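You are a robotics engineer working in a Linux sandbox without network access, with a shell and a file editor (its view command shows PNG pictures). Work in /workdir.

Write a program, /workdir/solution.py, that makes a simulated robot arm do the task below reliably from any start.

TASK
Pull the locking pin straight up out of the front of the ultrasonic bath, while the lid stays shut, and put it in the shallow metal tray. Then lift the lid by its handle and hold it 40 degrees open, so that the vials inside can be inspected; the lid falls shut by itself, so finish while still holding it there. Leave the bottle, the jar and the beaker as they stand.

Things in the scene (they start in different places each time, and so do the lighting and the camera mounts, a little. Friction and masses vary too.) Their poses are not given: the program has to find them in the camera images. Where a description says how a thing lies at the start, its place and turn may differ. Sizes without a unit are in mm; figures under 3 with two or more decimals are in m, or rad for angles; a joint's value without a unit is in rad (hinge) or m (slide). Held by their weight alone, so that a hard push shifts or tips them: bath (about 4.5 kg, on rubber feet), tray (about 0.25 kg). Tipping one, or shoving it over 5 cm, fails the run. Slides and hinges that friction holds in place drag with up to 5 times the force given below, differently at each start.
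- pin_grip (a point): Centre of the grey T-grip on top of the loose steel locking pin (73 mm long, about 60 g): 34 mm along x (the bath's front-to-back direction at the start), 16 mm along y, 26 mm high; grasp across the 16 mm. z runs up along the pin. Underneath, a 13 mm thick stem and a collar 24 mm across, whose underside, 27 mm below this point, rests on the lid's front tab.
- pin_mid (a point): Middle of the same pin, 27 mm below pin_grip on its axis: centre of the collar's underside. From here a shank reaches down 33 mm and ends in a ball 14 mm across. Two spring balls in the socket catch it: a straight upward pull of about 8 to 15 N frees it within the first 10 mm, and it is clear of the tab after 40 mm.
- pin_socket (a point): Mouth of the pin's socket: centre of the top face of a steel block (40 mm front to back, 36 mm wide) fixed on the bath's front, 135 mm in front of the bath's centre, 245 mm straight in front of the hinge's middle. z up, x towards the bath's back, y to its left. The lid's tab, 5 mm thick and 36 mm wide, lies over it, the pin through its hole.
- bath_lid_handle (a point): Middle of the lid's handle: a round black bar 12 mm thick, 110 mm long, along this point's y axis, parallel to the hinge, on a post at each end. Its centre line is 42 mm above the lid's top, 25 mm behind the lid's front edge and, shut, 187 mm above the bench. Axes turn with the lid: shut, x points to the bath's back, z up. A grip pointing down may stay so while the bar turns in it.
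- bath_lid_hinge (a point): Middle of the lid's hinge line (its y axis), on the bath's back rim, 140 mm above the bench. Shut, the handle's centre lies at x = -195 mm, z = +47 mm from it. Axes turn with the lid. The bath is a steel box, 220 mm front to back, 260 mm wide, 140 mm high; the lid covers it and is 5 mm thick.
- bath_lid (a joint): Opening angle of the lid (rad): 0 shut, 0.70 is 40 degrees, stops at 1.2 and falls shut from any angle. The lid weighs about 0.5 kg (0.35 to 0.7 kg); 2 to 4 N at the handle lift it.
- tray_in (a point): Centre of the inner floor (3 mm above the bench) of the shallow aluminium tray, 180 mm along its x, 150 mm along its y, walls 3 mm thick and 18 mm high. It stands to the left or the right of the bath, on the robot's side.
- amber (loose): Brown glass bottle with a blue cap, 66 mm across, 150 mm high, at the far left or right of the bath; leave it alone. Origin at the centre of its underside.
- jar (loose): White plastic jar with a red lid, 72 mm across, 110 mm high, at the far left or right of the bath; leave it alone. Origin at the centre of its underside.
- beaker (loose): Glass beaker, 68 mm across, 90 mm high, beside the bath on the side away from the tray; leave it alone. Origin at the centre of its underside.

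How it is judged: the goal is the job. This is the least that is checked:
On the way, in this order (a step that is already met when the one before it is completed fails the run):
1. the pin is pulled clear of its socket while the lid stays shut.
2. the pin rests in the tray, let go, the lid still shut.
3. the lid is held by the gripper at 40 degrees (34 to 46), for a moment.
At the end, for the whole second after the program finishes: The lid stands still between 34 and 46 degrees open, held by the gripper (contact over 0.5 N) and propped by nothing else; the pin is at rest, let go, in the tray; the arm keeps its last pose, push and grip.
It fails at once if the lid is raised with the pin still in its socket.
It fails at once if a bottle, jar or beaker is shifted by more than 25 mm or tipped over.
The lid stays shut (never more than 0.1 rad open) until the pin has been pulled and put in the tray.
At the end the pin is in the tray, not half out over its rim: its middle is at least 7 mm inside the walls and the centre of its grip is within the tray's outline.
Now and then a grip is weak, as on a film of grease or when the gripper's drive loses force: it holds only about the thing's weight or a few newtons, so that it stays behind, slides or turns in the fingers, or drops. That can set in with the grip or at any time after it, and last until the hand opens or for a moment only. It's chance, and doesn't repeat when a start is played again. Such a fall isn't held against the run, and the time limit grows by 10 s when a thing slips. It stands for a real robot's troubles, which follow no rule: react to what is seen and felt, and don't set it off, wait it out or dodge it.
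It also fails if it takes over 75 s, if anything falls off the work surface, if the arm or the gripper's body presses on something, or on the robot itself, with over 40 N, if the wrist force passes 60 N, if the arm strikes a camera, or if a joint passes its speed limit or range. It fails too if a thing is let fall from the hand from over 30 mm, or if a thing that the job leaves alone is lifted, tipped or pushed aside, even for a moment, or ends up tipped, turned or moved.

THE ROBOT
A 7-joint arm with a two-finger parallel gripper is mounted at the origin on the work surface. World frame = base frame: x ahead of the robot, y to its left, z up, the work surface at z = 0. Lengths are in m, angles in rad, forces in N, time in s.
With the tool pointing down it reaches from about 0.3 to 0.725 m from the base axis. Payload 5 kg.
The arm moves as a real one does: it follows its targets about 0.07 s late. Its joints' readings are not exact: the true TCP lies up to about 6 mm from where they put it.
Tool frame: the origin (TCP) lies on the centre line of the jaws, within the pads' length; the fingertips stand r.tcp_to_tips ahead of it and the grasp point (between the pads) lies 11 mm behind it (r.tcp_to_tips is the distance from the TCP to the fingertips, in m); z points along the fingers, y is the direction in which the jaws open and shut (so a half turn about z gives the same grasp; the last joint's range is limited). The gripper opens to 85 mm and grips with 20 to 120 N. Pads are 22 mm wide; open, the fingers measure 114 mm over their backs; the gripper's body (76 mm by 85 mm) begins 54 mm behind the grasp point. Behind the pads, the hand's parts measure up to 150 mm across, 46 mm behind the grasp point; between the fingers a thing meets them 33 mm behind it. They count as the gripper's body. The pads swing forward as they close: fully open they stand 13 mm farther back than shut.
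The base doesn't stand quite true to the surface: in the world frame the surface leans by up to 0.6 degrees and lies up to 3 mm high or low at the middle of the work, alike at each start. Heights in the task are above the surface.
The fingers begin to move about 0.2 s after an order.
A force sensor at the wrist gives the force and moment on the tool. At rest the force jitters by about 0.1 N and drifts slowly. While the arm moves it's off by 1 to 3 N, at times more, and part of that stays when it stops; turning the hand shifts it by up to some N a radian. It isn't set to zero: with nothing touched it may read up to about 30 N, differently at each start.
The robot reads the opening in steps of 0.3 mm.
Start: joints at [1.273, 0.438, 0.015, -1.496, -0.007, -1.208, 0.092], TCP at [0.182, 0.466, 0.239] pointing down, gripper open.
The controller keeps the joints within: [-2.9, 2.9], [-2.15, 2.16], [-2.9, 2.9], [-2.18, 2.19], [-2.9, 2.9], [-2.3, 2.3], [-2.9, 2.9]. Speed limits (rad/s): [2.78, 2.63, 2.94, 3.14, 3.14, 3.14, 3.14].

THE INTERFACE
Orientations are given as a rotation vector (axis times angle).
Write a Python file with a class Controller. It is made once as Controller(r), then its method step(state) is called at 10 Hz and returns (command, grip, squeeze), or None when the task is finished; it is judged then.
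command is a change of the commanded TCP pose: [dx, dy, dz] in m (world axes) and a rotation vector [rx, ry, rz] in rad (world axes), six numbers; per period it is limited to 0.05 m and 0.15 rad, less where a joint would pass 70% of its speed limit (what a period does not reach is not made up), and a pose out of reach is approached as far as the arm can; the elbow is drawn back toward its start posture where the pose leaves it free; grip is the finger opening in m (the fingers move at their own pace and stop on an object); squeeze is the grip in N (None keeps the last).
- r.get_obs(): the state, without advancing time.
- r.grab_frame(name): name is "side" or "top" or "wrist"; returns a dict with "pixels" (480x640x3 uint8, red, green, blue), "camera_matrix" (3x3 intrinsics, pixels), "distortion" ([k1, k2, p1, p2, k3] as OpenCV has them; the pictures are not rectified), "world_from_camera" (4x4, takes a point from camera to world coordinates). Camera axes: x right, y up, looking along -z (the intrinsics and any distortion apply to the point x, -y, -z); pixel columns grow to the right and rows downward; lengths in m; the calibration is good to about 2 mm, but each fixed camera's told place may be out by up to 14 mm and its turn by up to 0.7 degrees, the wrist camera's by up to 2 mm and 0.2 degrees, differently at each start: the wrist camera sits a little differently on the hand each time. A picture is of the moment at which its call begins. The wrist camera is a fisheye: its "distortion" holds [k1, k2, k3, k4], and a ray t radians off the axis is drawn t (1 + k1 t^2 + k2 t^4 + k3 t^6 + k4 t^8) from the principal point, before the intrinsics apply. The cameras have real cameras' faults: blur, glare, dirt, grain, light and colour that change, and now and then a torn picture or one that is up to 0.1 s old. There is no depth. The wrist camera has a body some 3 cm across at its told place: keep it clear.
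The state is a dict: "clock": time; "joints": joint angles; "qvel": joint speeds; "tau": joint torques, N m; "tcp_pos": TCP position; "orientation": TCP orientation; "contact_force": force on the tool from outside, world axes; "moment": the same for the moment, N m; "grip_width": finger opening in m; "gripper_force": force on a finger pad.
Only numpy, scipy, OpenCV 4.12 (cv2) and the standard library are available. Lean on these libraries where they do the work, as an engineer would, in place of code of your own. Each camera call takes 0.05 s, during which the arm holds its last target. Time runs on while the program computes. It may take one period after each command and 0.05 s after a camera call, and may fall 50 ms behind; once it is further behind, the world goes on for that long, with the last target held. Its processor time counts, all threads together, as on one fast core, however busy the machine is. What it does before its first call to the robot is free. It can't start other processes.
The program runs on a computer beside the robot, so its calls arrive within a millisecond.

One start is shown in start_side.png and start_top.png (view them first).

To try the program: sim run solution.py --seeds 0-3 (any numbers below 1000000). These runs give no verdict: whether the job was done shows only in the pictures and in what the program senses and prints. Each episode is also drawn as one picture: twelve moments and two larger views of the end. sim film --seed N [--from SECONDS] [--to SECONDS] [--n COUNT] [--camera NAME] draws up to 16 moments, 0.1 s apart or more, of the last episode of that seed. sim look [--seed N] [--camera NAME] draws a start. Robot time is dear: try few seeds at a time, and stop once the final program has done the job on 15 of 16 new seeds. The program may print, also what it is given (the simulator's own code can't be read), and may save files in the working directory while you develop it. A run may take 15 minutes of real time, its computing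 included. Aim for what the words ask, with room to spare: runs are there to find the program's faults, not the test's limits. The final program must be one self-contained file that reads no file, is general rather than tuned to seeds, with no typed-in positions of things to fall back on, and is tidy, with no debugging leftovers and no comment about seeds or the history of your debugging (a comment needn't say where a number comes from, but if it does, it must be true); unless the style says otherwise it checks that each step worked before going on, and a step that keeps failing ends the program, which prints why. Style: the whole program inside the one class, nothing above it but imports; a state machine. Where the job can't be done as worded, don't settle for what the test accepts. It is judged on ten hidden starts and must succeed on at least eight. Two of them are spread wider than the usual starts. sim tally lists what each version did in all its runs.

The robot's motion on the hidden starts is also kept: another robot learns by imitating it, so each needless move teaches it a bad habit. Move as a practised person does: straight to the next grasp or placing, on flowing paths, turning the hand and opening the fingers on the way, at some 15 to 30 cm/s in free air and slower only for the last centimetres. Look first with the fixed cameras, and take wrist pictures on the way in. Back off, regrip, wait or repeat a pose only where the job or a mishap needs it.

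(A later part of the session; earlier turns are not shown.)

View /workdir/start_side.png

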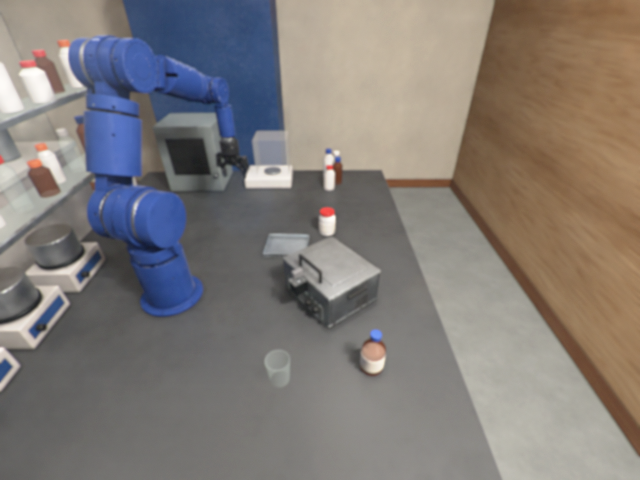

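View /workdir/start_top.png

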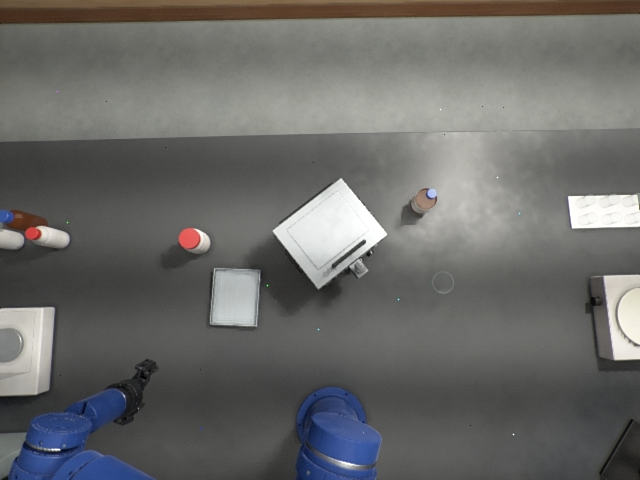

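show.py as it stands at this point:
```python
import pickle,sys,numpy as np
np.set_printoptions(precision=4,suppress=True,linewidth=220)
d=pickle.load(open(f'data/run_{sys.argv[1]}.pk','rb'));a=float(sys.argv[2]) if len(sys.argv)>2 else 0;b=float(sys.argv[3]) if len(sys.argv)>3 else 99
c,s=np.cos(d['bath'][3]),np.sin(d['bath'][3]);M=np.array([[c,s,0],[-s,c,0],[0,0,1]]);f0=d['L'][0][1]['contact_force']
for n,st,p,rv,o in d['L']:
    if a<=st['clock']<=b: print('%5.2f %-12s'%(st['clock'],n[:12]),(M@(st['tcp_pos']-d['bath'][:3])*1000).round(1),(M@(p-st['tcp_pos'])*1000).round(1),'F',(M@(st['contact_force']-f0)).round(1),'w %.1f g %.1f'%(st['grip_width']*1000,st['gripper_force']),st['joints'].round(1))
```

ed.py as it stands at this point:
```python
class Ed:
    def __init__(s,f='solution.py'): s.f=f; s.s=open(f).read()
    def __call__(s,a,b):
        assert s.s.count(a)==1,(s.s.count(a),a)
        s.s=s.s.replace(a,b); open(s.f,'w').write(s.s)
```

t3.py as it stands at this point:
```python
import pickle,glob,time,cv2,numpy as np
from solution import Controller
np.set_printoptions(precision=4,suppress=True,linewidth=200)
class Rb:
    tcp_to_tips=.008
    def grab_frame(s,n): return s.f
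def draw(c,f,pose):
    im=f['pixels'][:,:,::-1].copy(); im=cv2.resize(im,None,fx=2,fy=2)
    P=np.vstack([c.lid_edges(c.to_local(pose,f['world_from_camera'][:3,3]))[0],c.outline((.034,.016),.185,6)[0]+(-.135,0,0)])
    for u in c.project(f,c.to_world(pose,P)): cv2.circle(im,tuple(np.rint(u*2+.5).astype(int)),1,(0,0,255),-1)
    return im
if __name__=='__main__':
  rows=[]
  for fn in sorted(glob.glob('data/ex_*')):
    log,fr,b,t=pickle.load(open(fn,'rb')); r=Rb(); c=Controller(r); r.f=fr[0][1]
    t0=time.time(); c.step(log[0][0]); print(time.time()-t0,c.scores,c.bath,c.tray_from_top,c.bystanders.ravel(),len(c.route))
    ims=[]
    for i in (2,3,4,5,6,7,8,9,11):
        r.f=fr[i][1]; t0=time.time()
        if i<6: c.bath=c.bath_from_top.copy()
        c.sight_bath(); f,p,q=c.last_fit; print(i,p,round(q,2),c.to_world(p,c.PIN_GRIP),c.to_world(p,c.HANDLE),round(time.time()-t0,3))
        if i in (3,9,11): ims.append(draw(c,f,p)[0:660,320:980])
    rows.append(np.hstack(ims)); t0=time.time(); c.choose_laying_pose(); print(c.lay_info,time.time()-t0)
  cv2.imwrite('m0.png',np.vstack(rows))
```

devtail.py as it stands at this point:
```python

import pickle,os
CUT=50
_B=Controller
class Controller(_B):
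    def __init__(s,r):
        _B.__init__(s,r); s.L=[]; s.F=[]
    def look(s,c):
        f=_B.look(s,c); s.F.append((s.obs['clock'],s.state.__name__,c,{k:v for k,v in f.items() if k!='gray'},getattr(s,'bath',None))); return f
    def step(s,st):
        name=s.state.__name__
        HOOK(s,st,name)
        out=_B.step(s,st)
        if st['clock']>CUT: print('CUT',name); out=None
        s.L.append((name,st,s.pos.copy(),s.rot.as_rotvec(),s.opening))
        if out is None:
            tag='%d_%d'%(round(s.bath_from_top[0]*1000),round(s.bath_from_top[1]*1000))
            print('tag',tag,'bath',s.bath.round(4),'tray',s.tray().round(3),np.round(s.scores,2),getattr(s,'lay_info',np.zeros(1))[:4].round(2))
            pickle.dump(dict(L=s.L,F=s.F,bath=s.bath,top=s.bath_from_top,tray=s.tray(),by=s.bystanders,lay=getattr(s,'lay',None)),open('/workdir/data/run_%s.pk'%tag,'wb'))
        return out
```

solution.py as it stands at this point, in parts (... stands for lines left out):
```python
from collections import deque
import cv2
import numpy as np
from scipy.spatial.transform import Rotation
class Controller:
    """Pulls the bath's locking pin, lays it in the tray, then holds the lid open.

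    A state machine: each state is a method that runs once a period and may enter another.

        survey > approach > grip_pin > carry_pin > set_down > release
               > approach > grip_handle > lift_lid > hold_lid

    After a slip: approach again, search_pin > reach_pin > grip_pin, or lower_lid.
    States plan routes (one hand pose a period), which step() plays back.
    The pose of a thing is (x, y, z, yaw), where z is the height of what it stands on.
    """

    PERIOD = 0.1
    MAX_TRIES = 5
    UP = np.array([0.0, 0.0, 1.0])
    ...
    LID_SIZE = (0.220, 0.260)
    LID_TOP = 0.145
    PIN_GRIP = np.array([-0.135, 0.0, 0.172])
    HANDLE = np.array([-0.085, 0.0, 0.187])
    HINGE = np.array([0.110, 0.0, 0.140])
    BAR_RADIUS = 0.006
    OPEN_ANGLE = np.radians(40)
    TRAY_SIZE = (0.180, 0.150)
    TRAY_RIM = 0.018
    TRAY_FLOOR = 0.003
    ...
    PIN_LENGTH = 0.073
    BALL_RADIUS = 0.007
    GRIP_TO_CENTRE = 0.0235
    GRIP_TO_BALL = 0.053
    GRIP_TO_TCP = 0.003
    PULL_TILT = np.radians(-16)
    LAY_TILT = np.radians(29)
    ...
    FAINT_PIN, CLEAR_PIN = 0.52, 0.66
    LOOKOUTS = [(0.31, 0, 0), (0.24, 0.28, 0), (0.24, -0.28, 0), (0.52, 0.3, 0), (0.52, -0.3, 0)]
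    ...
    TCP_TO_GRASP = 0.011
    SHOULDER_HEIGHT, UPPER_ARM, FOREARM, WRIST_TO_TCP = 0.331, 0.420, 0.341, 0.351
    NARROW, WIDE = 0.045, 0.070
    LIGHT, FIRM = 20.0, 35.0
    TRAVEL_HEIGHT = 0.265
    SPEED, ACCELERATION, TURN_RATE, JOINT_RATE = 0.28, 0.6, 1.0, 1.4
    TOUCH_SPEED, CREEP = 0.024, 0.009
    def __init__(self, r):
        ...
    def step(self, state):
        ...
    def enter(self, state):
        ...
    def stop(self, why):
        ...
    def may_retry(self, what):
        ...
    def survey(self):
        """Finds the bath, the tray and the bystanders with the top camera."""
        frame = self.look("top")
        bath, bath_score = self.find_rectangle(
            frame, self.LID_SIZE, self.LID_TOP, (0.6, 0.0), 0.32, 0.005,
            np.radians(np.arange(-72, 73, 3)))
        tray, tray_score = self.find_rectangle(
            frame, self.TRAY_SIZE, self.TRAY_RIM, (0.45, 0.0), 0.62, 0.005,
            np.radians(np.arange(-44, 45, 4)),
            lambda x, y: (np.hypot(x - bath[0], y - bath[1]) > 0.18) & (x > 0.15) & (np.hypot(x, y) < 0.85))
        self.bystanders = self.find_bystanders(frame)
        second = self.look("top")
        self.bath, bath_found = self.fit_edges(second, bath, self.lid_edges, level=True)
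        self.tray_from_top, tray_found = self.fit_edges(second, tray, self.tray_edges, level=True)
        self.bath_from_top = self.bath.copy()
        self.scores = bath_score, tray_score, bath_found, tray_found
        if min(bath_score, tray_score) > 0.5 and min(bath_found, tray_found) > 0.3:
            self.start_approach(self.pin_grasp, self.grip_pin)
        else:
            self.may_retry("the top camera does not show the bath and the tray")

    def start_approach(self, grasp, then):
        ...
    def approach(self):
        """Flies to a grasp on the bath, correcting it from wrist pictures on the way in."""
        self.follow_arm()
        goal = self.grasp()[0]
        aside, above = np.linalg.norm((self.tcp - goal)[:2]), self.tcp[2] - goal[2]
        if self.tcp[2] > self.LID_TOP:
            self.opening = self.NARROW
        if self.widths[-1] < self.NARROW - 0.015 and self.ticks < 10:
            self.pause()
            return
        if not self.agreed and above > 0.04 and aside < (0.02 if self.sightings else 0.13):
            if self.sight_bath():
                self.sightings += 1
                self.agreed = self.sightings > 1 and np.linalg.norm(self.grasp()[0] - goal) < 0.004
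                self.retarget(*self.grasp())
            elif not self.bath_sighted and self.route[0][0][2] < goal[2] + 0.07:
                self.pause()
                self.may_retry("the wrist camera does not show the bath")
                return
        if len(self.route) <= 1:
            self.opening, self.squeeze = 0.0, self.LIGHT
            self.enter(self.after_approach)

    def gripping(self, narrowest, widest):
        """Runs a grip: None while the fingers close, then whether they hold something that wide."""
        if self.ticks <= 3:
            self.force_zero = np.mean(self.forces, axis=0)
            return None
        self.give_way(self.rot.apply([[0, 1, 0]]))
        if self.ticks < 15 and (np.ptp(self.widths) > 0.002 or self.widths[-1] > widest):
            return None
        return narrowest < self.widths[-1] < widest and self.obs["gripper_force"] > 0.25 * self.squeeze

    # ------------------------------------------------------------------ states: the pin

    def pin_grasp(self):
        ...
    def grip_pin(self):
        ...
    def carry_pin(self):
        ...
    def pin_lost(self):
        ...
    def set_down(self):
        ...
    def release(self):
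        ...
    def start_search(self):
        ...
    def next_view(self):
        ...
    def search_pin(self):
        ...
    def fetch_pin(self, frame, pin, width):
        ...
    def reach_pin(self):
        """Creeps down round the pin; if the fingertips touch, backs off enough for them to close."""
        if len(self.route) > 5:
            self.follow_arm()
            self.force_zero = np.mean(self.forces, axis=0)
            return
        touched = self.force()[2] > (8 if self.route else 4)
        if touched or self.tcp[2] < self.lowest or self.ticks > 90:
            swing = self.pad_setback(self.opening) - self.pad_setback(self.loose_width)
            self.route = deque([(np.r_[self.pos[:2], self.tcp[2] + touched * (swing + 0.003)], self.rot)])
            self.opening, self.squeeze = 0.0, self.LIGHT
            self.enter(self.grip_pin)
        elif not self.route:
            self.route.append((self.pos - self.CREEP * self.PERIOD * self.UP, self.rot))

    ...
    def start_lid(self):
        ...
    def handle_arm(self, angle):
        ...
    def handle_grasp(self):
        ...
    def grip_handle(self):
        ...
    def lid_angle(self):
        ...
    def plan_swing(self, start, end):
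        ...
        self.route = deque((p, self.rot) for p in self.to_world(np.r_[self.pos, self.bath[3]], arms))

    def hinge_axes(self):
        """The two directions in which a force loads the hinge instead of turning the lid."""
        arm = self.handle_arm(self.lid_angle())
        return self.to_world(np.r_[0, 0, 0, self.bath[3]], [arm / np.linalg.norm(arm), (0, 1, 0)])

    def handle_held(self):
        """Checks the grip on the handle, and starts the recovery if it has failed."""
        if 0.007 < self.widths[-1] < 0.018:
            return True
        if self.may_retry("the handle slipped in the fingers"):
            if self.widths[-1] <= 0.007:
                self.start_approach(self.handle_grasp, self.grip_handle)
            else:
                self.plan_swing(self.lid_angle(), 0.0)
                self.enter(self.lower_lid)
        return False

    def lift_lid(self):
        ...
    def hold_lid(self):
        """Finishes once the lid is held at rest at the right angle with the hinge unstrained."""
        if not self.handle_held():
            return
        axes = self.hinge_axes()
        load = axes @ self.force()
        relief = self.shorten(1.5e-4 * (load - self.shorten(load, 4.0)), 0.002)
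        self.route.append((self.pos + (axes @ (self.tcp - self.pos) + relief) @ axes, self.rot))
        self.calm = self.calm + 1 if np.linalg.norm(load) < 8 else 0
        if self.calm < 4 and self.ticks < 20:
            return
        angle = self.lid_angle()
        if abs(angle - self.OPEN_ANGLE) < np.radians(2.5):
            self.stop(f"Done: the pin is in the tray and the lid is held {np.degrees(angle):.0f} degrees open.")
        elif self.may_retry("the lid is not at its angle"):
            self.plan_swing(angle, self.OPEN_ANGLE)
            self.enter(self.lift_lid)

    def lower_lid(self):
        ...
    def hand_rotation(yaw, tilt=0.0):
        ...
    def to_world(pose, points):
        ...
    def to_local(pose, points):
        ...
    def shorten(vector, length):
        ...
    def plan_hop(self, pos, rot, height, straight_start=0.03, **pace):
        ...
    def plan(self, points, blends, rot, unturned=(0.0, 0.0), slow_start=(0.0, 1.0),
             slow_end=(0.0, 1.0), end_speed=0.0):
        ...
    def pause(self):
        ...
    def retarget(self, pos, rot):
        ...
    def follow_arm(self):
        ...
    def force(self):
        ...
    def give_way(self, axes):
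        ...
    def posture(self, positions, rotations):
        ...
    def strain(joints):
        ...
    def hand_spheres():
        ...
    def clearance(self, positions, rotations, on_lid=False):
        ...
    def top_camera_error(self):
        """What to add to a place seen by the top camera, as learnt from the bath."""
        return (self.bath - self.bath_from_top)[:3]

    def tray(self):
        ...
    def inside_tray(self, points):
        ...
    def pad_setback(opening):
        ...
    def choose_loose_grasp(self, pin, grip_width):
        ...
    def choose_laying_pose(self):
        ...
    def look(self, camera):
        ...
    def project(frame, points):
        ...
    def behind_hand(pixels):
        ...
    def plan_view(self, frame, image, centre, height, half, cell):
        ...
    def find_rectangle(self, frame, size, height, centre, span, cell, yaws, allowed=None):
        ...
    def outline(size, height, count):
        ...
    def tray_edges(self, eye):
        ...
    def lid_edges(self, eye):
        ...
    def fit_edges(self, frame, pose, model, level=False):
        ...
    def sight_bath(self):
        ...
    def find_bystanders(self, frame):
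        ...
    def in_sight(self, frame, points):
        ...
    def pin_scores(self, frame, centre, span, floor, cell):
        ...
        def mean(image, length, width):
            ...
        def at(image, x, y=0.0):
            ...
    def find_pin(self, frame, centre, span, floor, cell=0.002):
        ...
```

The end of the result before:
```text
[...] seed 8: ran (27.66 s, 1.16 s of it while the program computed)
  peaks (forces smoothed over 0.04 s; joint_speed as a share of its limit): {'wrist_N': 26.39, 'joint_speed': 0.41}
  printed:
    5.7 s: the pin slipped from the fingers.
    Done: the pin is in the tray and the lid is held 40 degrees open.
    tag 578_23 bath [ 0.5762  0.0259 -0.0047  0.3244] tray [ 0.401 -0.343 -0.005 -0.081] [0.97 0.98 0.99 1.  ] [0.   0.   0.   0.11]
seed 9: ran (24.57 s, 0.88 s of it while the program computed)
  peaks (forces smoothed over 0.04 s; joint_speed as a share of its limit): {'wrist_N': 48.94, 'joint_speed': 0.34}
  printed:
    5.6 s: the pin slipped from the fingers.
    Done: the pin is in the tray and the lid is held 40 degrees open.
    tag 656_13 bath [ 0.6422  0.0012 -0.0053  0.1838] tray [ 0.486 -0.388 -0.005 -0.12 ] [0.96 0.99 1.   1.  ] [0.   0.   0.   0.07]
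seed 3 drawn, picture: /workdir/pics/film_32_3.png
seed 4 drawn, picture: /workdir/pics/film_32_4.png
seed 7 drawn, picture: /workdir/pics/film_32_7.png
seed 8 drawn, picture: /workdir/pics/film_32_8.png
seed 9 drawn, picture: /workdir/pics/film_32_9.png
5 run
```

```bash
cd /workdir; cat > peaks.py <<'E'
import pickle,glob,numpy as np,itertools
for fn in sorted(glob.glob('data/run_*')):
    d=pickle.load(open(fn,'rb')); f0=d['L'][0][1]['contact_force']
    print(fn[9:-3],' '.join('%s:%.1fs/%dN'%(n,len(g)*.1,max(np.linalg.norm(x[1]['contact_force']-f0) for x in g)) for n,g in ((n,list(g)) for n,g in itertools.groupby(d['L'],lambda x:x[0]))))
E
python3 peaks.py; python3 - <<'E'
import cv2,numpy as np
I=[cv2.imread(f'/workdir/pics/film_32_{s}.png')[760:1040,690:1130] for s in (3,4,7,8,9)]
cv2.imwrite('/workdir/m0.png',np.vstack([np.hstack(I[:3]),np.hstack(I[3:]+[0*I[0]])]))
E
python3 show.py 656_13 20.5 | cut -c1-115
```

View /workdir/m0.png

```text
555_-42 survey:0.1s/0N approach:2.8s/4N grip_pin:0.5s/3N carry_pin:2.2s/16N search_pin:5.4s/4N reach_pin:3.6s/2N grip_pin:0.5s/6N carry_pin:3.0s/5N set_down:1.3s/16N release:0.3s/20N approach:3.0s/2N grip_handle:0.6s/10N lift_lid:1.8s/17N hold_lid:2.0s/24N
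578_23 survey:0.1s/0N approach:2.9s/3N grip_pin:0.5s/13N carry_pin:2.0s/8N search_pin:3.2s/4N reach_pin:4.0s/3N grip_pin:0.5s/2N carry_pin:3.1s/4N set_down:0.9s/4N release:0.4s/18N approach:2.8s/4N grip_handle:0.6s/11N lift_lid:1.8s/14N hold_lid:2.0s/26N
618_105 survey:0.1s/0N approach:2.5s/3N grip_pin:0.5s/10N carry_pin:2.2s/11N search_pin:3.1s/4N reach_pin:4.7s/29N grip_pin:0.4s/35N carry_pin:2.9s/26N set_down:0.8s/7N release:0.3s/25N approach:2.7s/2N grip_handle:0.6s/38N lift_lid:1.8s/47N hold_lid:1.8s/16N
641_-38 survey:0.1s/0N approach:2.9s/4N grip_pin:0.5s/1N carry_pin:1.4s/12N search_pin:2.5s/3N approach:1.8s/3N grip_handle:0.6s/3N lift_lid:1.8s/15N hold_lid:2.0s/26N
656_13 survey:0.1s/0N approach:3.0s/2N grip_pin:0.5s/20N carry_pin:1.9s/8N search_pin:1.4s/6N reach_pin:2.9s/9N grip_pin:0.5s/47N carry_pin:2.8s/33N set_down:1.0s/4N release:0.4s/16N approach:3.1s/3N grip_handle:0.6s/13N lift_lid:1.8s/16N hold_lid:2.0s/30N
20.57 lift_lid     [-46.1   0.6 256.2] [ 8.5  1.  13. ] F [-2.2  1.7 -4.6] w 11.3 g 20.1 [-0.1  0.6  0.3 -1.2 -0.1 
20.68 lift_lid     [-40.1   0.6 263.4] [ 8.7  1.  12.4] F [-7.5  1.8  1.9] w 11.3 g 20.6 [-0.1  0.6  0.3 -1.1 -0.2 
20.77 lift_lid     [-33.8   0.5 270.4] [ 8.   1.1 11.1] F [-10.6   1.8   2.9] w 11.3 g 20.8 [-0.1  0.6  0.3 -1.1 -0
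20.88 lift_lid     [-27.5   0.5 276.9] [6.4 1.2 9.3] F [-9.7  2.4  5.1] w 11.3 g 20.8 [-0.1  0.6  0.3 -1.  -0.2 -1.
20.98 lift_lid     [-21.9   0.5 282.3] [4.5 1.2 7.3] F [-8.8 -0.2  3. ] w 11.3 g 20.5 [-0.1  0.7  0.3 -1.  -0.2 -1.
21.07 lift_lid     [-17.2   0.5 286.4] [2.1 1.1 5.4] F [-8.8  0.3  4.1] w 11.3 g 20.5 [-0.1  0.7  0.3 -1.  -0.2 -1.
21.18 lift_lid     [-13.8   0.6 289.3] [-0.7  1.1  3.6] F [-8.3  0.1  4. ] w 11.3 g 20.5 [-0.1  0.7  0.3 -1.  -0.2 
21.27 hold_lid     [-11.8   0.6 290.9] [-1.1 -0.1 -0.1] F [-8.3 -1.5  3.5] w 11.3 g 20.4 [-0.1  0.7  0.3 -0.9 -0.2 
21.38 hold_lid     [-11.1   0.7 291.3] [-2.6 -0.4  0.5] F [-13.7  -3.1  11.2] w 11.3 g 21.2 [-0.1  0.7  0.3 -0.9 -0
21.48 hold_lid     [-11.3   0.6 290.8] [-2.2 -0.1  0.8] F [-21.4  -1.4  20.7] w 11.3 g 22.2 [-0.1  0.7  0.3 -0.9 -0
21.68 hold_lid     [-11.3   0.8 290.9] [-2.2 -0.4  0.8] F [-19.7  -6.   19.5] w 11.3 g 22.0 [-0.1  0.7  0.3 -0.9 -0
21.77 hold_lid     [-11.3   0.7 291.1] [-2.3 -0.3  0.7] F [-15.1  -3.   12.5] w 11.3 g 21.2 [-0.1  0.7  0.3 -0.9 -0
21.88 hold_lid     [-11.    0.6 291.6] [-2.  -0.1 -0.7] F [-8.2 -1.3  3.5] w 11.3 g 20.3 [-0.1  0.7  0.3 -0.9 -0.2 
21.98 hold_lid     [-10.9   0.6 291.4] [-2.8 -0.3  0.4] F [-15.3  -2.4  13.5] w 11.3 g 21.4 [-0.1  0.7  0.3 -0.9 -0
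22.07 hold_lid     [-10.7   0.5 291.2] [-2.8  0.   0.4] F [-22.2   0.4  21.5] w 11.3 g 22.3 [-0.1  0.7  0.3 -0.9 -0
22.18 hold_lid     [-11.    0.5 291.2] [-2.7 -0.   0.5] F [-17.5  -0.1  16.3] w 11.3 g 21.6 [-0.1  0.7  0.3 -0.9 -0
22.27 hold_lid     [-11.    0.6 291.4] [-2.6 -0.2  0.3] F [-13.3  -1.9  10.3] w 11.3 g 20.9 [-0.1  0.7  0.3 -0.9 -0
22.38 hold_lid     [-10.9   0.6 291.6] [-2.1 -0.2 -0.7] F [-8.8 -2.6  4.3] w 11.3 g 20.4 [-0.1  0.7  0.3 -0.9 -0.2 
22.48 hold_lid     [-10.9   0.6 291.4] [-2.8 -0.   0.4] F [-16.8  -0.3  15.8] w 11.3 g 21.6 [-0.1  0.7  0.3 -0.9 -0
22.57 hold_lid     [-10.7   0.5 291.3] [-2.9  0.   0.3] F [-21.8   0.4  21.5] w 11.3 g 22.2 [-0.1  0.7  0.3 -0.9 -0
22.68 hold_lid     [-10.9   0.6 291.3] [-2.8 -0.   0.4] F [-17.8  -0.4  16.9] w 11.3 g 21.7 [-0.1  0.7  0.3 -0.9 -0
22.77 hold_lid     [-11.    0.6 291.3] [-2.6 -0.2  0.5] F [-14.8  -1.6  13.1] w 11.3 g 21.3 [-0.1  0.7  0.3 -0.9 -0
22.88 hold_lid     [-11.    0.6 291.5] [-2.4 -0.3 -0.1] F [-11.1  -2.3   7.4] w 11.3 g 20.7 [-0.1  0.7  0.3 -0.9 -0
22.98 hold_lid     [-10.8   0.6 291.6] [-2.8 -0.1  0. ] F [-12.3  -1.    9.6] w 11.3 g 21.0 [-0.1  0.7  0.3 -0.9 -0
23.07 hold_lid     [-10.7   0.5 291.4] [-3.  -0.   0.3] F [-20.1   0.2  19.6] w 11.3 g 22.0 [-0.1  0.7  0.3 -0.9 -0
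23.18 hold_lid     [-10.7   0.6 291.5] [-2.9 -0.1  0.3] F [-16.6  -0.9  14.7] w 11.3 g 21.5 [-0.1  0.7  0.3 -0.9 -0
23.27 hold_lid     [-10.8   0.6 291.6] [-2.9 -0.1  0.3] F [-13.4  -1.7  10.2] w 11.3 g 21.0 [-0.1  0.7  0.3 -0.9 -0
```

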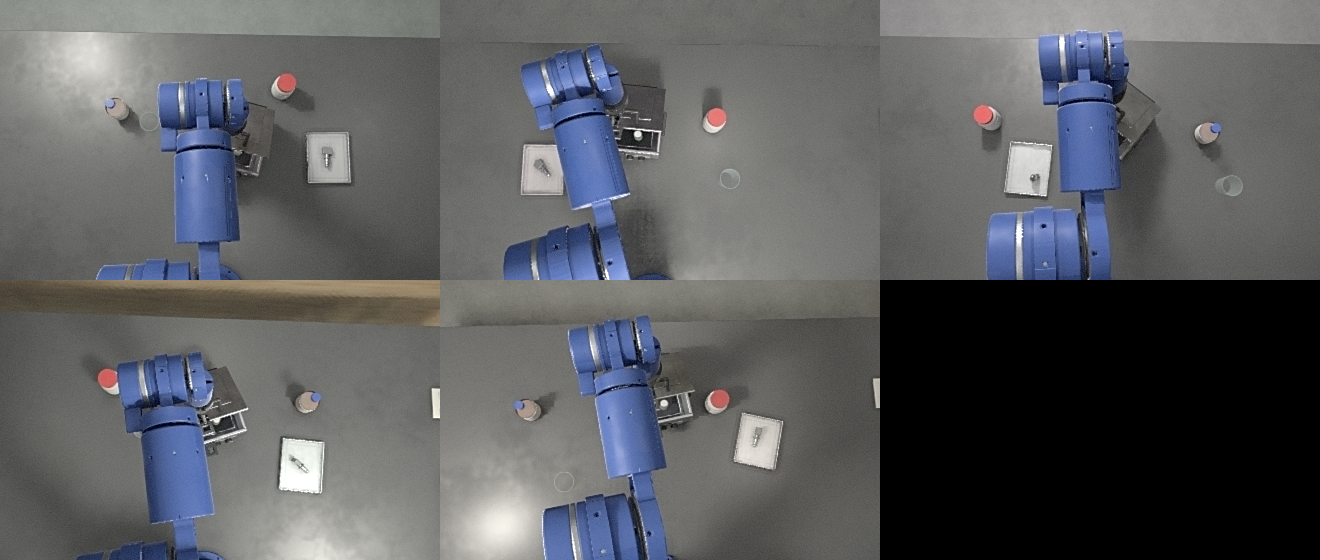

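```bash
cd /workdir; python3 show.py 618_105 20.9 23.2| cut -c1-150; python3 show.py 656_13 9.3 11.3| cut -c1-115;python3 show.py 618_105 13.2 15.2| cut -c1-115
```

```text
20.91 approach     [-101.9   49.4  280. ] [ 13.5 -32.8 -17.2] F [ 0.4 -2.3  0.6] w 45.1 g 0.0 [ 0.4  0.6 -0.1 -1.2  0.  -1.4 -1.2]
21.01 approach     [-92.1  26.6 276.2] [  7.3 -19.9 -33.1] F [-0.2 -1.4  0.9] w 45.1 g 0.0 [ 0.4  0.6 -0.1 -1.2  0.  -1.4 -1.2]
21.11 approach     [-85.4  12.4 264.2] [  1.5 -10.  -43.3] F [-0.3 -0.7  1.2] w 45.1 g 0.0 [ 0.3  0.6 -0.1 -1.2  0.  -1.3 -1.2]
21.26 approach     [-84.2   4.  239.7] [  0.   -2.6 -35.5] F [-1.1  1.   0.8] w 45.1 g 0.0 [ 0.3  0.6 -0.1 -1.3  0.  -1.3 -1.2]
21.36 approach     [-83.6   2.9 220.3] [ -1.   -2.2 -27. ] F [-0.5  1.  -0. ] w 45.1 g 0.0 [ 0.3  0.6 -0.1 -1.3  0.  -1.2 -1.2]
21.46 approach     [-85.8   0.6 203.5] [  0.8  -0.6 -17.8] F [ 0.7  0.1 -0.7] w 45.1 g 0.0 [ 0.3  0.6 -0.1 -1.3  0.  -1.2 -1.2]
21.56 approach     [-85.5  -0.9 193.4] [  0.5   0.9 -14. ] F [-1.1  0.5  0.2] w 45.1 g 0.0 [ 0.3  0.6 -0.1 -1.4  0.  -1.2 -1.2]
21.66 approach     [-84.9  -2.5 186.2] [ -0.1   2.5 -10.2] F [0.4 0.4 0. ] w 45.1 g 0.0 [ 0.3  0.6 -0.1 -1.4  0.  -1.1 -1.2]
21.76 grip_handle  [-85.6  -1.5 179.5] [ 0.6  1.5 -3.5] F [-0.4 -0.4 -0.5] w 45.1 g 0.0 [ 0.3  0.6 -0.1 -1.4  0.  -1.1 -1.2]
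21.86 grip_handle  [-86.3   0.  175.6] [ 1.3 -0.   0.4] F [-0.5  0.6 -1. ] w 45.1 g 0.0 [ 0.3  0.6 -0.1 -1.4  0.  -1.1 -1.2]
21.96 grip_handle  [-85.9   0.3 175. ] [ 0.9 -0.3  1. ] F [0.  0.1 0.4] w 31.9 g 0.0 [ 0.3  0.6 -0.1 -1.4  0.  -1.1 -1.2]
22.06 grip_handle  [-85.8  -0.2 174.5] [0.8 0.2 1.5] F [0.4 0.4 0.2] w 16.6 g 0.0 [ 0.3  0.6 -0.  -1.4  0.  -1.1 -1.2]
22.16 grip_handle  [-83.9  -0.2 174.3] [-1.1  0.2  1.7] F [-0.7 -1.6 15.8] w 11.3 g 23.3 [ 0.3  0.6 -0.  -1.4  0.  -1.1 -1.2]
22.26 grip_handle  [-83.8  -0.2 174. ] [-0.9  0.2  3.1] F [-7.2  0.5 37.4] w 11.3 g 25.1 [ 0.3  0.6 -0.  -1.4  0.  -1.1 -1.2]
22.36 lift_lid     [-83.7  -0.2 173.9] [-1.7  0.1  6.6] F [-17.3  -2.3  44.5] w 11.3 g 25.9 [ 0.3  0.6 -0.  -1.4  0.  -1.1 -1.2]
22.46 lift_lid     [-83.7  -0.1 174.5] [-0.5 -0.  11. ] F [-4.3 -3.   2.3] w 11.0 g 22.1 [ 0.3  0.6 -0.  -1.4  0.  -1.1 -1.2]
22.56 lift_lid     [-83.8  -0.3 176.2] [ 2.6  0.2 15.4] F [18.2  3.  -8.7] w 11.3 g 21.8 [ 0.3  0.6 -0.  -1.4  0.  -1.1 -1.2]
22.66 lift_lid     [-84.   -0.6 180.5] [ 6.3  0.5 18.3] F [13.9  2.  -8.7] w 11.3 g 21.6 [ 0.3  0.6 -0.  -1.4  0.  -1.1 -1.2]
22.76 lift_lid     [-82.   -0.7 187.2] [ 7.8  0.6 20. ] F [ 3.7  0.5 -5.2] w 11.0 g 21.5 [ 0.3  0.6 -0.  -1.4  0.  -1.2 -1.2]
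22.86 lift_lid     [-79.6  -0.8 194.7] [ 9.6  0.7 21.6] F [ 0.3  0.9 -5.8] w 11.0 g 21.5 [ 0.3  0.6 -0.  -1.3  0.  -1.2 -1.2]
22.96 lift_lid     [-75.6  -0.8 205.1] [10.5  0.7 20.5] F [-2.1 -0.7 -3.6] w 11.0 g 21.5 [ 0.3  0.6  0.  -1.3 -0.  -1.2 -1.2]
23.06 lift_lid     [-70.4  -0.9 216.8] [10.6  0.7 18.3] F [-6.6 -2.1 -1.7] w 11.0 g 21.5 [ 0.3  0.6  0.  -1.3 -0.  -1.2 -1.2]
23.16 lift_lid     [-65.   -0.9 227.5] [11.2  0.7 16.8] F [-4.8 -1.8 -2.4] w 11.0 g 21.3 [ 0.2  0.6  0.  -1.3 -0.  -1.3 -1.2]
 9.32 reach_pin    [-282.1 -241.6   51.7] [-1.2 -1.  -8.5] F [-1.1 -0.4 -1.5] w 42.0 g 0.0 [-0.5  0.7 -0.  -1.7  0.
 9.43 reach_pin    [-280.8 -241.3   46.5] [-2.5 -1.4 -8.2] F [-1.5 -0.9 -0.4] w 42.0 g 0.0 [-0.5  0.7 -0.  -1.7  0.
 9.53 reach_pin    [-280.8 -241.1   41.1] [-2.6 -1.6 -6.1] F [-1.  -0.6 -0.5] w 42.0 g 0.0 [-0.5  0.7 -0.  -1.7  0.
 9.62 reach_pin    [-281.3 -240.9   35.9] [-2.  -1.8 -1.8] F [-1.4  0.2 -0.1] w 42.0 g 0.0 [-0.5  0.7 -0.  -1.7  0.
 9.72 reach_pin    [-281.6 -240.4   32.4] [-1.7 -2.2  0.8] F [-1.  -0.2 -0.1] w 42.0 g 0.0 [-0.5  0.7 -0.  -1.7  0.
 9.82 reach_pin    [-281.3 -240.5   31.6] [-2.  -2.1  0.7] F [-0.6 -0.4  0.1] w 42.0 g 0.0 [-0.5  0.8 -0.  -1.7  0.
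 9.93 reach_pin    [-280.8 -240.9   31.5] [-2.5 -1.8 -0.1] F [-0.7 -0.3  0.3] w 42.0 g 0.0 [-0.5  0.8 -0.  -1.7  0.
10.03 reach_pin    [-280.6 -241.    30.9] [-2.7 -1.6 -0.4] F [-0.5 -0.3 -0.5] w 42.0 g 0.0 [-0.5  0.8 -0.  -1.7  0.
10.12 reach_pin    [-280.8 -240.8   29.6] [-2.5 -1.8 -0. ] F [-1.  -0.2 -0. ] w 42.0 g 0.0 [-0.5  0.8 -0.  -1.7  0.
10.22 reach_pin    [-281.  -240.6   28.3] [-2.3 -2.   0.4] F [-0.8 -0.1 -0.3] w 42.0 g 0.0 [-0.5  0.8 -0.  -1.7  0.
10.32 reach_pin    [-281.  -240.6   27.3] [-2.3 -2.   0.5] F [-0.4 -0.4 -0.3] w 42.0 g 0.0 [-0.5  0.8 -0.  -1.7  0.
10.43 reach_pin    [-281.  -240.7   26.5] [-2.3 -2.   0.4] F [-0.6 -0.5 -0.3] w 42.0 g 0.0 [-0.5  0.8 -0.  -1.7  0.
10.53 reach_pin    [-280.9 -240.7   25.7] [-2.4 -2.   0.3] F [-0.7 -0.6 -0.4] w 42.0 g 0.0 [-0.5  0.8 -0.  -1.7  0.
10.62 reach_pin    [-280.9 -240.7   24.8] [-2.4 -2.   0.3] F [-0.7 -0.5 -0.5] w 42.0 g 0.0 [-0.5  0.8 -0.  -1.7  0.
10.72 reach_pin    [-281.  -240.7   23.9] [-2.4 -2.   0.3] F [-0.5 -0.7 -0.4] w 42.0 g 0.0 [-0.5  0.8 -0.  -1.7  0.
10.82 reach_pin    [-281.  -240.7   23. ] [-2.4 -1.9  5.7] F [-1.   1.   9.7] w 42.0 g 4.9 [-0.5  0.8 -0.  -1.7  0.
10.93 grip_pin     [-281.  -240.8   22.9] [-2.3 -1.8  5.9] F [-0.4  2.  13.8] w 42.0 g 6.8 [-0.5  0.8 -0.  -1.7  0.
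11.03 grip_pin     [-281.  -240.9   22.9] [-2.3 -1.8  5.9] F [-0.5  2.3 13.3] w 42.0 g 6.7 [-0.5  0.8 -0.  -1.7  0.
11.12 grip_pin     [-281.4 -241.9   23.2] [-2.  -0.7  5.6] F [-1.7 -9.3 40.9] w 28.8 g 20.4 [-0.5  0.8 -0.  -1.7  0
11.22 grip_pin     [-281.5 -242.2   23.4] [-1.8 -0.3  5.4] F [ 0.7 -1.  47.9] w 20.0 g 31.3 [-0.5  0.8 -0.  -1.7  0
13.26 reach_pin    [-272.2  332.4    9.5] [ 1.   0.6 -0. ] F [ 0.6  0.3 -0. ] w 84.9 g 0.0 [ 0.8  0.9  0.2 -1.4 -0.
13.36 reach_pin    [-272.2  332.4    8.6] [ 1.   0.6 -0. ] F [ 0.2  0.  -0. ] w 84.9 g 0.0 [ 0.8  0.9  0.2 -1.4 -0.
13.46 reach_pin    [-272.2  332.4    7.7] [ 1.   0.6 -0. ] F [0.8 0.  0.1] w 84.9 g 0.0 [ 0.8  0.9  0.2 -1.4 -0.2 -
13.56 reach_pin    [-272.2  332.4    6.8] [ 1.   0.6 -0. ] F [ 0.7 -0.1 -0.1] w 84.9 g 0.0 [ 0.8  0.9  0.2 -1.4 -0.
13.66 reach_pin    [-272.2  332.4    5.9] [ 1.   0.6 -0. ] F [ 0.4 -0.2  0.4] w 84.9 g 0.0 [ 0.8  0.9  0.2 -1.4 -0.
13.76 reach_pin    [-272.2  332.4    5. ] [ 1.   0.6 -0. ] F [ 0.5 -0.4 -0. ] w 84.9 g 0.0 [ 0.8  0.9  0.2 -1.4 -0.
13.86 reach_pin    [-272.2  332.4    4.1] [ 1.   0.6 -0. ] F [ 1.  -0.5 -0.1] w 84.9 g 0.0 [ 0.8  0.9  0.2 -1.4 -0.
13.96 reach_pin    [-272.2  332.4    3.2] [ 1.   0.6 -0. ] F [ 0.5 -0.1  0.1] w 84.9 g 0.0 [ 0.8  0.9  0.2 -1.4 -0.
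14.06 reach_pin    [-272.2  332.4    2.3] [ 1.   0.6 -0. ] F [ 0.6  0.2 -0.2] w 84.9 g 0.0 [ 0.8  0.9  0.2 -1.4 -0.
14.16 reach_pin    [-272.2  332.4    1.4] [ 1.   0.6 -0. ] F [ 1.2  0.1 -0. ] w 84.9 g 0.0 [ 0.8  0.9  0.2 -1.4 -0.
14.26 reach_pin    [-272.2  332.4    0.5] [ 1.   0.6 -0. ] F [ 0.8 -0.1  0.2] w 84.9 g 0.0 [ 0.8  0.9  0.2 -1.4 -0.
14.36 reach_pin    [-272.2  332.4   -0.4] [ 1.   0.6 -0. ] F [ 0.3 -0.5  2.4] w 84.9 g 1.3 [ 0.8  0.9  0.2 -1.4 -0.
14.46 reach_pin    [-272.   332.6   -0.6] [0.8 0.4 6.4] F [-8.  -8.4 26.7] w 84.9 g 13.3 [ 0.8  0.9  0.2 -1.4 -0.2 
14.56 grip_pin     [-272.1  332.6   -0.5] [0.9 0.4 6.3] F [-3.4 -7.6 13.8] w 84.9 g 6.8 [ 0.8  0.9  0.2 -1.4 -0.2 -
14.66 grip_pin     [-272.1  332.8   -0.3] [1.  0.2 6.1] F [ 0.8 -0.3  0.2] w 84.9 g 0.0 [ 0.8  0.9  0.2 -1.4 -0.2 -
14.76 grip_pin     [-270.2  335.1    1.7] [-0.9 -2.1  4.1] F [-0.2 -3.5 35. ] w 78.7 g 17.3 [ 0.8  0.9  0.2 -1.4 -0
14.86 grip_pin     [-270.1  335.2    2. ] [-1.  -2.1  6.2] F [ 4.4  5.1 29. ] w 77.8 g 14.9 [ 0.9  0.9  0.1 -1.4 -0
14.96 carry_pin    [-270.2  335.1    2.2] [-0.8 -1.9  9.6] F [ 3.5  2.  26.2] w 77.3 g 13.2 [ 0.9  0.9  0.1 -1.4 -0
15.06 carry_pin    [-270.1  335.2    4. ] [-0.6 -1.7 14.4] F [5.6 4.4 8.5] w 72.2 g 18.3 [ 0.9  0.9  0.1 -1.4 -0.2 
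15.16 carry_pin    [-272.5  332.7    6.5] [ 1.8  0.7 23.8] F [ 1.  -0.1 -2.2] w 71.9 g 23.3 [ 0.9  0.9  0.1 -1.4 -0
```

```bash
cd /workdir; python3 - <<'E'
from ed import Ed
rep=Ed()
rep('''        load = axes @ self.force()
        relief = self.shorten(1.5e-4 * (load - self.shorten(load, 4.0)), 0.002)
        self.route.append((self.pos + (axes @ (self.tcp - self.pos) + relief) @ axes, self.rot))
        self.calm = self.calm + 1 if np.linalg.norm(load) < 8 else 0
        if self.calm < 4 and self.ticks < 20:
''','''        self.give_way(axes)
        self.calm = self.calm + 1 if np.linalg.norm(axes @ self.force()) < 10 else 0
        if self.calm < 4 and self.ticks < 12:
''')
rep('''        if self.ticks <= 3:
            self.force_zero = np.mean(self.forces, axis=0)
            return None
        self.give_way(self.rot.apply([[0, 1, 0]]))
        if self.ticks < 15 and (np.ptp(self.widths) > 0.002 or self.widths[-1] > widest):
            return None
        return narrowest < self.widths[-1] < widest and self.obs["gripper_force"] > 0.25 * self.squeeze
''','''        if self.ticks <= 3:
            self.force_zero = np.mean(self.forces, axis=0)
            # The arm creeps on downward after a descent and would bear on what it grips.
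            self.route.append((self.pos + 0.001 * self.UP, self.rot))
            return None
        self.give_way(self.rot.apply([[0, 1, 0]]))
        if narrowest < self.widths[-1] < widest and self.obs["gripper_force"] > 0.6 * self.squeeze:
            return True
        return False if self.widths[-1] < narrowest or self.ticks > 12 else None
''')
rep('''        touched = self.force()[2] > (8 if self.route else 4)
        if touched or self.tcp[2] < self.lowest or self.ticks > 90:
            swing = self.pad_setback(self.opening) - self.pad_setback(self.loose_width)
            self.route = deque([(np.r_[self.pos[:2], self.tcp[2] + touched * (swing + 0.003)], self.rot)])
            self.opening, self.squeeze = 0.0, self.LIGHT
            self.enter(self.grip_pin)
        elif not self.route:
            self.route.append((self.pos - self.CREEP * self.PERIOD * self.UP, self.rot))
''','''        if self.force()[2] > (8 if self.route else 4):
            self.lowest = self.tcp[2] + self.pad_setback(self.opening) - self.pad_setback(self.loose_width)
            self.route = deque([(np.r_[self.pos[:2], self.lowest + 0.002], self.rot)])
            self.enter(self.back_off)
        elif self.tcp[2] < self.lowest or self.ticks > 90:
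            self.close_fingers(self.grip_pin)
        elif not self.route:
            self.route.append((self.pos - self.CREEP * self.PERIOD * self.UP, self.rot))

    def back_off(self):
        """Rises by as much as the pads swing forward in closing."""
        if self.tcp[2] > self.lowest - 0.001 or self.ticks > 10:
            self.close_fingers(self.grip_pin)
        elif self.ticks > 2:
            self.route.append((self.pos + 0.0005 * self.UP, self.rot))
''')
rep("Creeps down round the pin; if the fingertips touch, backs off enough for them to close.","Creeps down round the pin until the fingertips are low enough or touch.")
rep('''            self.opening, self.squeeze = 0.0, self.LIGHT
            self.enter(self.after_approach)
''','''            self.close_fingers(self.after_approach)

    def close_fingers(self, then):
        self.opening, self.squeeze = 0.0, self.LIGHT
        self.enter(then)
''')
rep("reach_pin > grip_pin, or","reach_pin (> back_off) > grip_pin, or")
rep=Ed('devtail.py')
rep("        name=s.state.__name__\n","""        if getattr(s,'post',0):
            s.post+=1; s.L.append(('post',st,s.pos.copy(),s.rot.as_rotvec(),s.opening))
            if s.post==11:
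                s.state=s.hold_lid; s.look('wrist'); s.look('top'); s.save(); return None
            return np.zeros(6),s.opening,s.squeeze
        name=s.state.__name__
""")
rep("        if out is None:\n","""        if out is None: s.post=1; return np.zeros(6),s.opening,s.squeeze
        return out
    def save(s):
        out=None
        if True:
""")
E
echo "def HOOK(s,st,name): pass" > hook_none.py
rm data/run_*; cat solution.py devtail.py hook_none.py > dev.py; sim run dev.py --seeds 4,11,12,37; python3 peaks.py
```

```text
seed 4: ran (15.3 s)
  peaks (forces smoothed over 0.04 s; joint_speed as a share of its limit): {'wrist_N': 22.52, 'joint_speed': 0.34}
  printed:
    Done: the pin is in the tray and the lid is held 41 degrees open.
    tag 618_105 bath [ 0.628   0.0986 -0.0041 -0.0955] tray [ 0.466  0.395 -0.004 -0.019] [0.95 0.99 0.99 1.  ] [-15.     0.     0.     0.13]
seed 11: ran (15.92 s, 0.12 s of it while the program computed)
  peaks (forces smoothed over 0.04 s; joint_speed as a share of its limit): {'wrist_N': 19.88, 'joint_speed': 0.34}
  printed:
    Done: the pin is in the tray and the lid is held 41 degrees open.
    tag 561_-58 bath [ 0.5768 -0.0623 -0.0063 -0.7106] tray [ 0.544  0.239 -0.006  0.012] [0.9  0.98 0.93 1.  ] [-45.     0.     0.     0.11]
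seed 12: ran (16.49 s, 0.44 s of it while the program computed)
  peaks (forces smoothed over 0.04 s; joint_speed as a share of its limit): {'wrist_N': 22.15, 'joint_speed': 0.4}
  printed:
    Done: the pin is in the tray and the lid is held 41 degrees open.
    tag 579_-4 bath [ 0.5796 -0.019  -0.0032 -0.5361] tray [ 0.623  0.273 -0.003 -0.003] [0.99 1.   0.99 1.  ] [-7.5   0.    0.    0.04]
seed 37: ran (16.08 s, 0.08 s of it while the program computed)
  peaks (forces smoothed over 0.04 s; joint_speed as a share of its limit): {'wrist_N': 15.53, 'joint_speed': 0.39}
  printed:
    Done: the pin is in the tray and the lid is held 40 degrees open.
    tag 605_-28 bath [ 0.594  -0.0327 -0.0074  0.1056] tray [ 0.537 -0.275 -0.007  0.07 ] [0.95 0.98 1.   1.  ] [30.    0.    0.    0.04]
seed 4 drawn, picture: /workdir/pics/film_36_4.png
seed 11 drawn, picture: /workdir/pics/film_36_11.png
seed 12 drawn, picture: /workdir/pics/film_36_12.png
seed 37 drawn, picture: /workdir/pics/film_36_37.png
4 run
561_-58 survey:0.1s/0N approach:2.9s/3N grip_pin:0.5s/5N carry_pin:2.6s/11N set_down:0.5s/18N release:0.4s/15N approach:2.6s/4N grip_handle:0.5s/4N lift_lid:1.8s/20N hold_lid:1.2s/19N post:1.0s/6N
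579_-4 survey:0.1s/0N approach:2.8s/3N grip_pin:0.5s/3N carry_pin:2.7s/11N set_down:0.5s/26N release:0.4s/16N approach:3.0s/4N grip_handle:0.5s/5N lift_lid:1.8s/18N hold_lid:1.1s/22N post:1.0s/5N
605_-28 survey:0.1s/0N approach:3.0s/5N grip_pin:0.5s/5N carry_pin:2.7s/10N set_down:0.8s/13N release:0.4s/13N approach:2.4s/5N grip_handle:0.5s/6N lift_lid:1.8s/16N hold_lid:1.2s/15N post:1.0s/10N
618_105 survey:0.1s/0N approach:2.5s/3N grip_pin:0.5s/3N carry_pin:2.8s/7N set_down:0.2s/18N release:0.4s/11N approach:2.6s/4N grip_handle:0.5s/3N lift_lid:1.8s/19N hold_lid:1.2s/21N post:1.0s/5N
```

```bash
cd /workdir; cat > verify.py <<'E'
import pickle,glob,cv2,numpy as np,sys
from t3 import *
from scipy.spatial.transform import Rotation
from scipy.optimize import minimize
ims=[]
for fn in sorted(glob.glob('data/run_*')):
    d=pickle.load(open(fn,'rb')); r=Rb(); c=Controller(r)
    r.f=d['F'][-2][3]; f=c.look('wrist'); P,N=c.outline(c.LID_SIZE,c.LID_TOP,60); g=np.log(f['gray']+10)
    def pts(a,P): return c.project(f,c.to_world(d['bath'],Rotation.from_euler('y',np.radians(a)).apply(P-c.HINGE)+c.HINGE))
    def sc(a):
        u,v=pts(a,P+.002*N),pts(a,P-.002*N); ok=~c.behind_hand(u)
        G=lambda u: cv2.remap(g,u[None].astype(np.float32),None,1)[0]
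        return np.tanh(8*np.abs(G(u)-G(v)))[ok].mean()
    A=np.arange(20,60,.25); a=A[np.argmax([sc(a) for a in A])]
    r.f=d['F'][0][3]; f0=c.look('top'); r.f=d['F'][-1][3]; f1=c.look('top')
    print(fn,'angle from picture',a)
    w=f['pixels'][:,:,::-1].copy()
    for u in pts(a,P[::3]): cv2.circle(w,tuple(np.rint(u).astype(int)),1,(0,0,255),-1)
    top=f1['pixels'][:,:,::-1].copy()
    for u in c.project(f0,d['by']): cv2.drawMarker(top,tuple(np.rint(u).astype(int)),(0,255,0),0,7)
    cv2.putText(w,'%s %.1f'%(fn[9:-3],a),(175,20),0,.6,(0,255,0),2)
    ims.append(np.hstack([w[0:300,170:470],top[90:390,150:490]]))
while len(ims)%3: ims.append(0*ims[0])
cv2.imwrite('m0.png',np.vstack([np.hstack(ims[i:i+3]) for i in range(0,len(ims),3)]))
E
python3 - <<'E'
from ed import Ed
rep=Ed()
rep('''    def handle_held(self):
        """Checks the grip on the handle, and starts the recovery if it has failed."""
        if 0.007 < self.widths[-1] < 0.018:
''','''    def handle_held(self, least_force=0.0):
        """Checks the grip on the handle, and starts the recovery if it has failed."""
        if 0.007 < self.widths[-1] < 0.018 and self.obs["gripper_force"] >= least_force:
''')
rep('''        angle = self.lid_angle()
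        if abs(angle''','''        if not self.handle_held(least_force=0.3 * self.squeeze):
            return
        angle = self.lid_angle()
        if abs(angle''')
E
cat > hook_lid.py <<'E'
def HOOK(s,st,name):
    if not hasattr(s,'k'): s.k=0
    mode=int(s.bath_from_top[0]*1e3)%2 if hasattr(s,'bath_from_top') else 0
    if s.k==0 and name=='lift_lid' and s.ticks==2: s.k=1; s.opening=0.016; s.t0=st['clock']
    elif s.k==1 and st['clock']>s.t0+.5 and name!='approach': s.opening=0.0; s.k=2
    elif s.k==1 and name=='approach': s.k=2
    elif s.k==2 and name=='lift_lid' and s.ticks==15 and st['clock']>s.t0+2: s.k=3; s.opening=0.021
E
cat solution.py devtail.py hook_lid.py > dev.py; sim run dev.py --seeds 13,14; python3 peaks.py | grep lower;  python3 verify.py
```

View /workdir/m0.png

```text
seed 13: ran (17.0 s)
  peaks (forces smoothed over 0.04 s; joint_speed as a share of its limit): {'wrist_N': 21.12, 'joint_speed': 0.31}
  printed:
    Done: the pin is in the tray and the lid is held 40 degrees open.
    tag 642_-63 bath [ 0.6281 -0.0772 -0.0053  0.0574] tray [ 0.549  0.334 -0.005  0.094] [1.   0.98 0.98 0.96] [-7.5   0.    0.    0.13]
seed 14: ran (16.55 s)
  peaks (forces smoothed over 0.04 s; joint_speed as a share of its limit): {'wrist_N': 22.6, 'joint_speed': 0.31}
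  printed:
    Done: the pin is in the tray and the lid is held 40 degrees open.
    tag 586_79 bath [ 0.5886  0.0625 -0.0035  0.4696] tray [ 0.508  0.443 -0.004 -0.127] [0.95 0.97 1.   0.84] [7.5  0.   0.   0.13]
seed 13 drawn, picture: /workdir/pics/film_38_13.png
seed 14 drawn, picture: /workdir/pics/film_38_14.png
2 run
data/run_561_-58.pk angle from picture 39.5
data/run_579_-4.pk angle from picture 40.25
data/run_586_79.pk angle from picture 38.0
data/run_605_-28.pk angle from picture 35.25
data/run_618_105.pk angle from picture 42.0
data/run_642_-63.pk angle from picture 37.25
```

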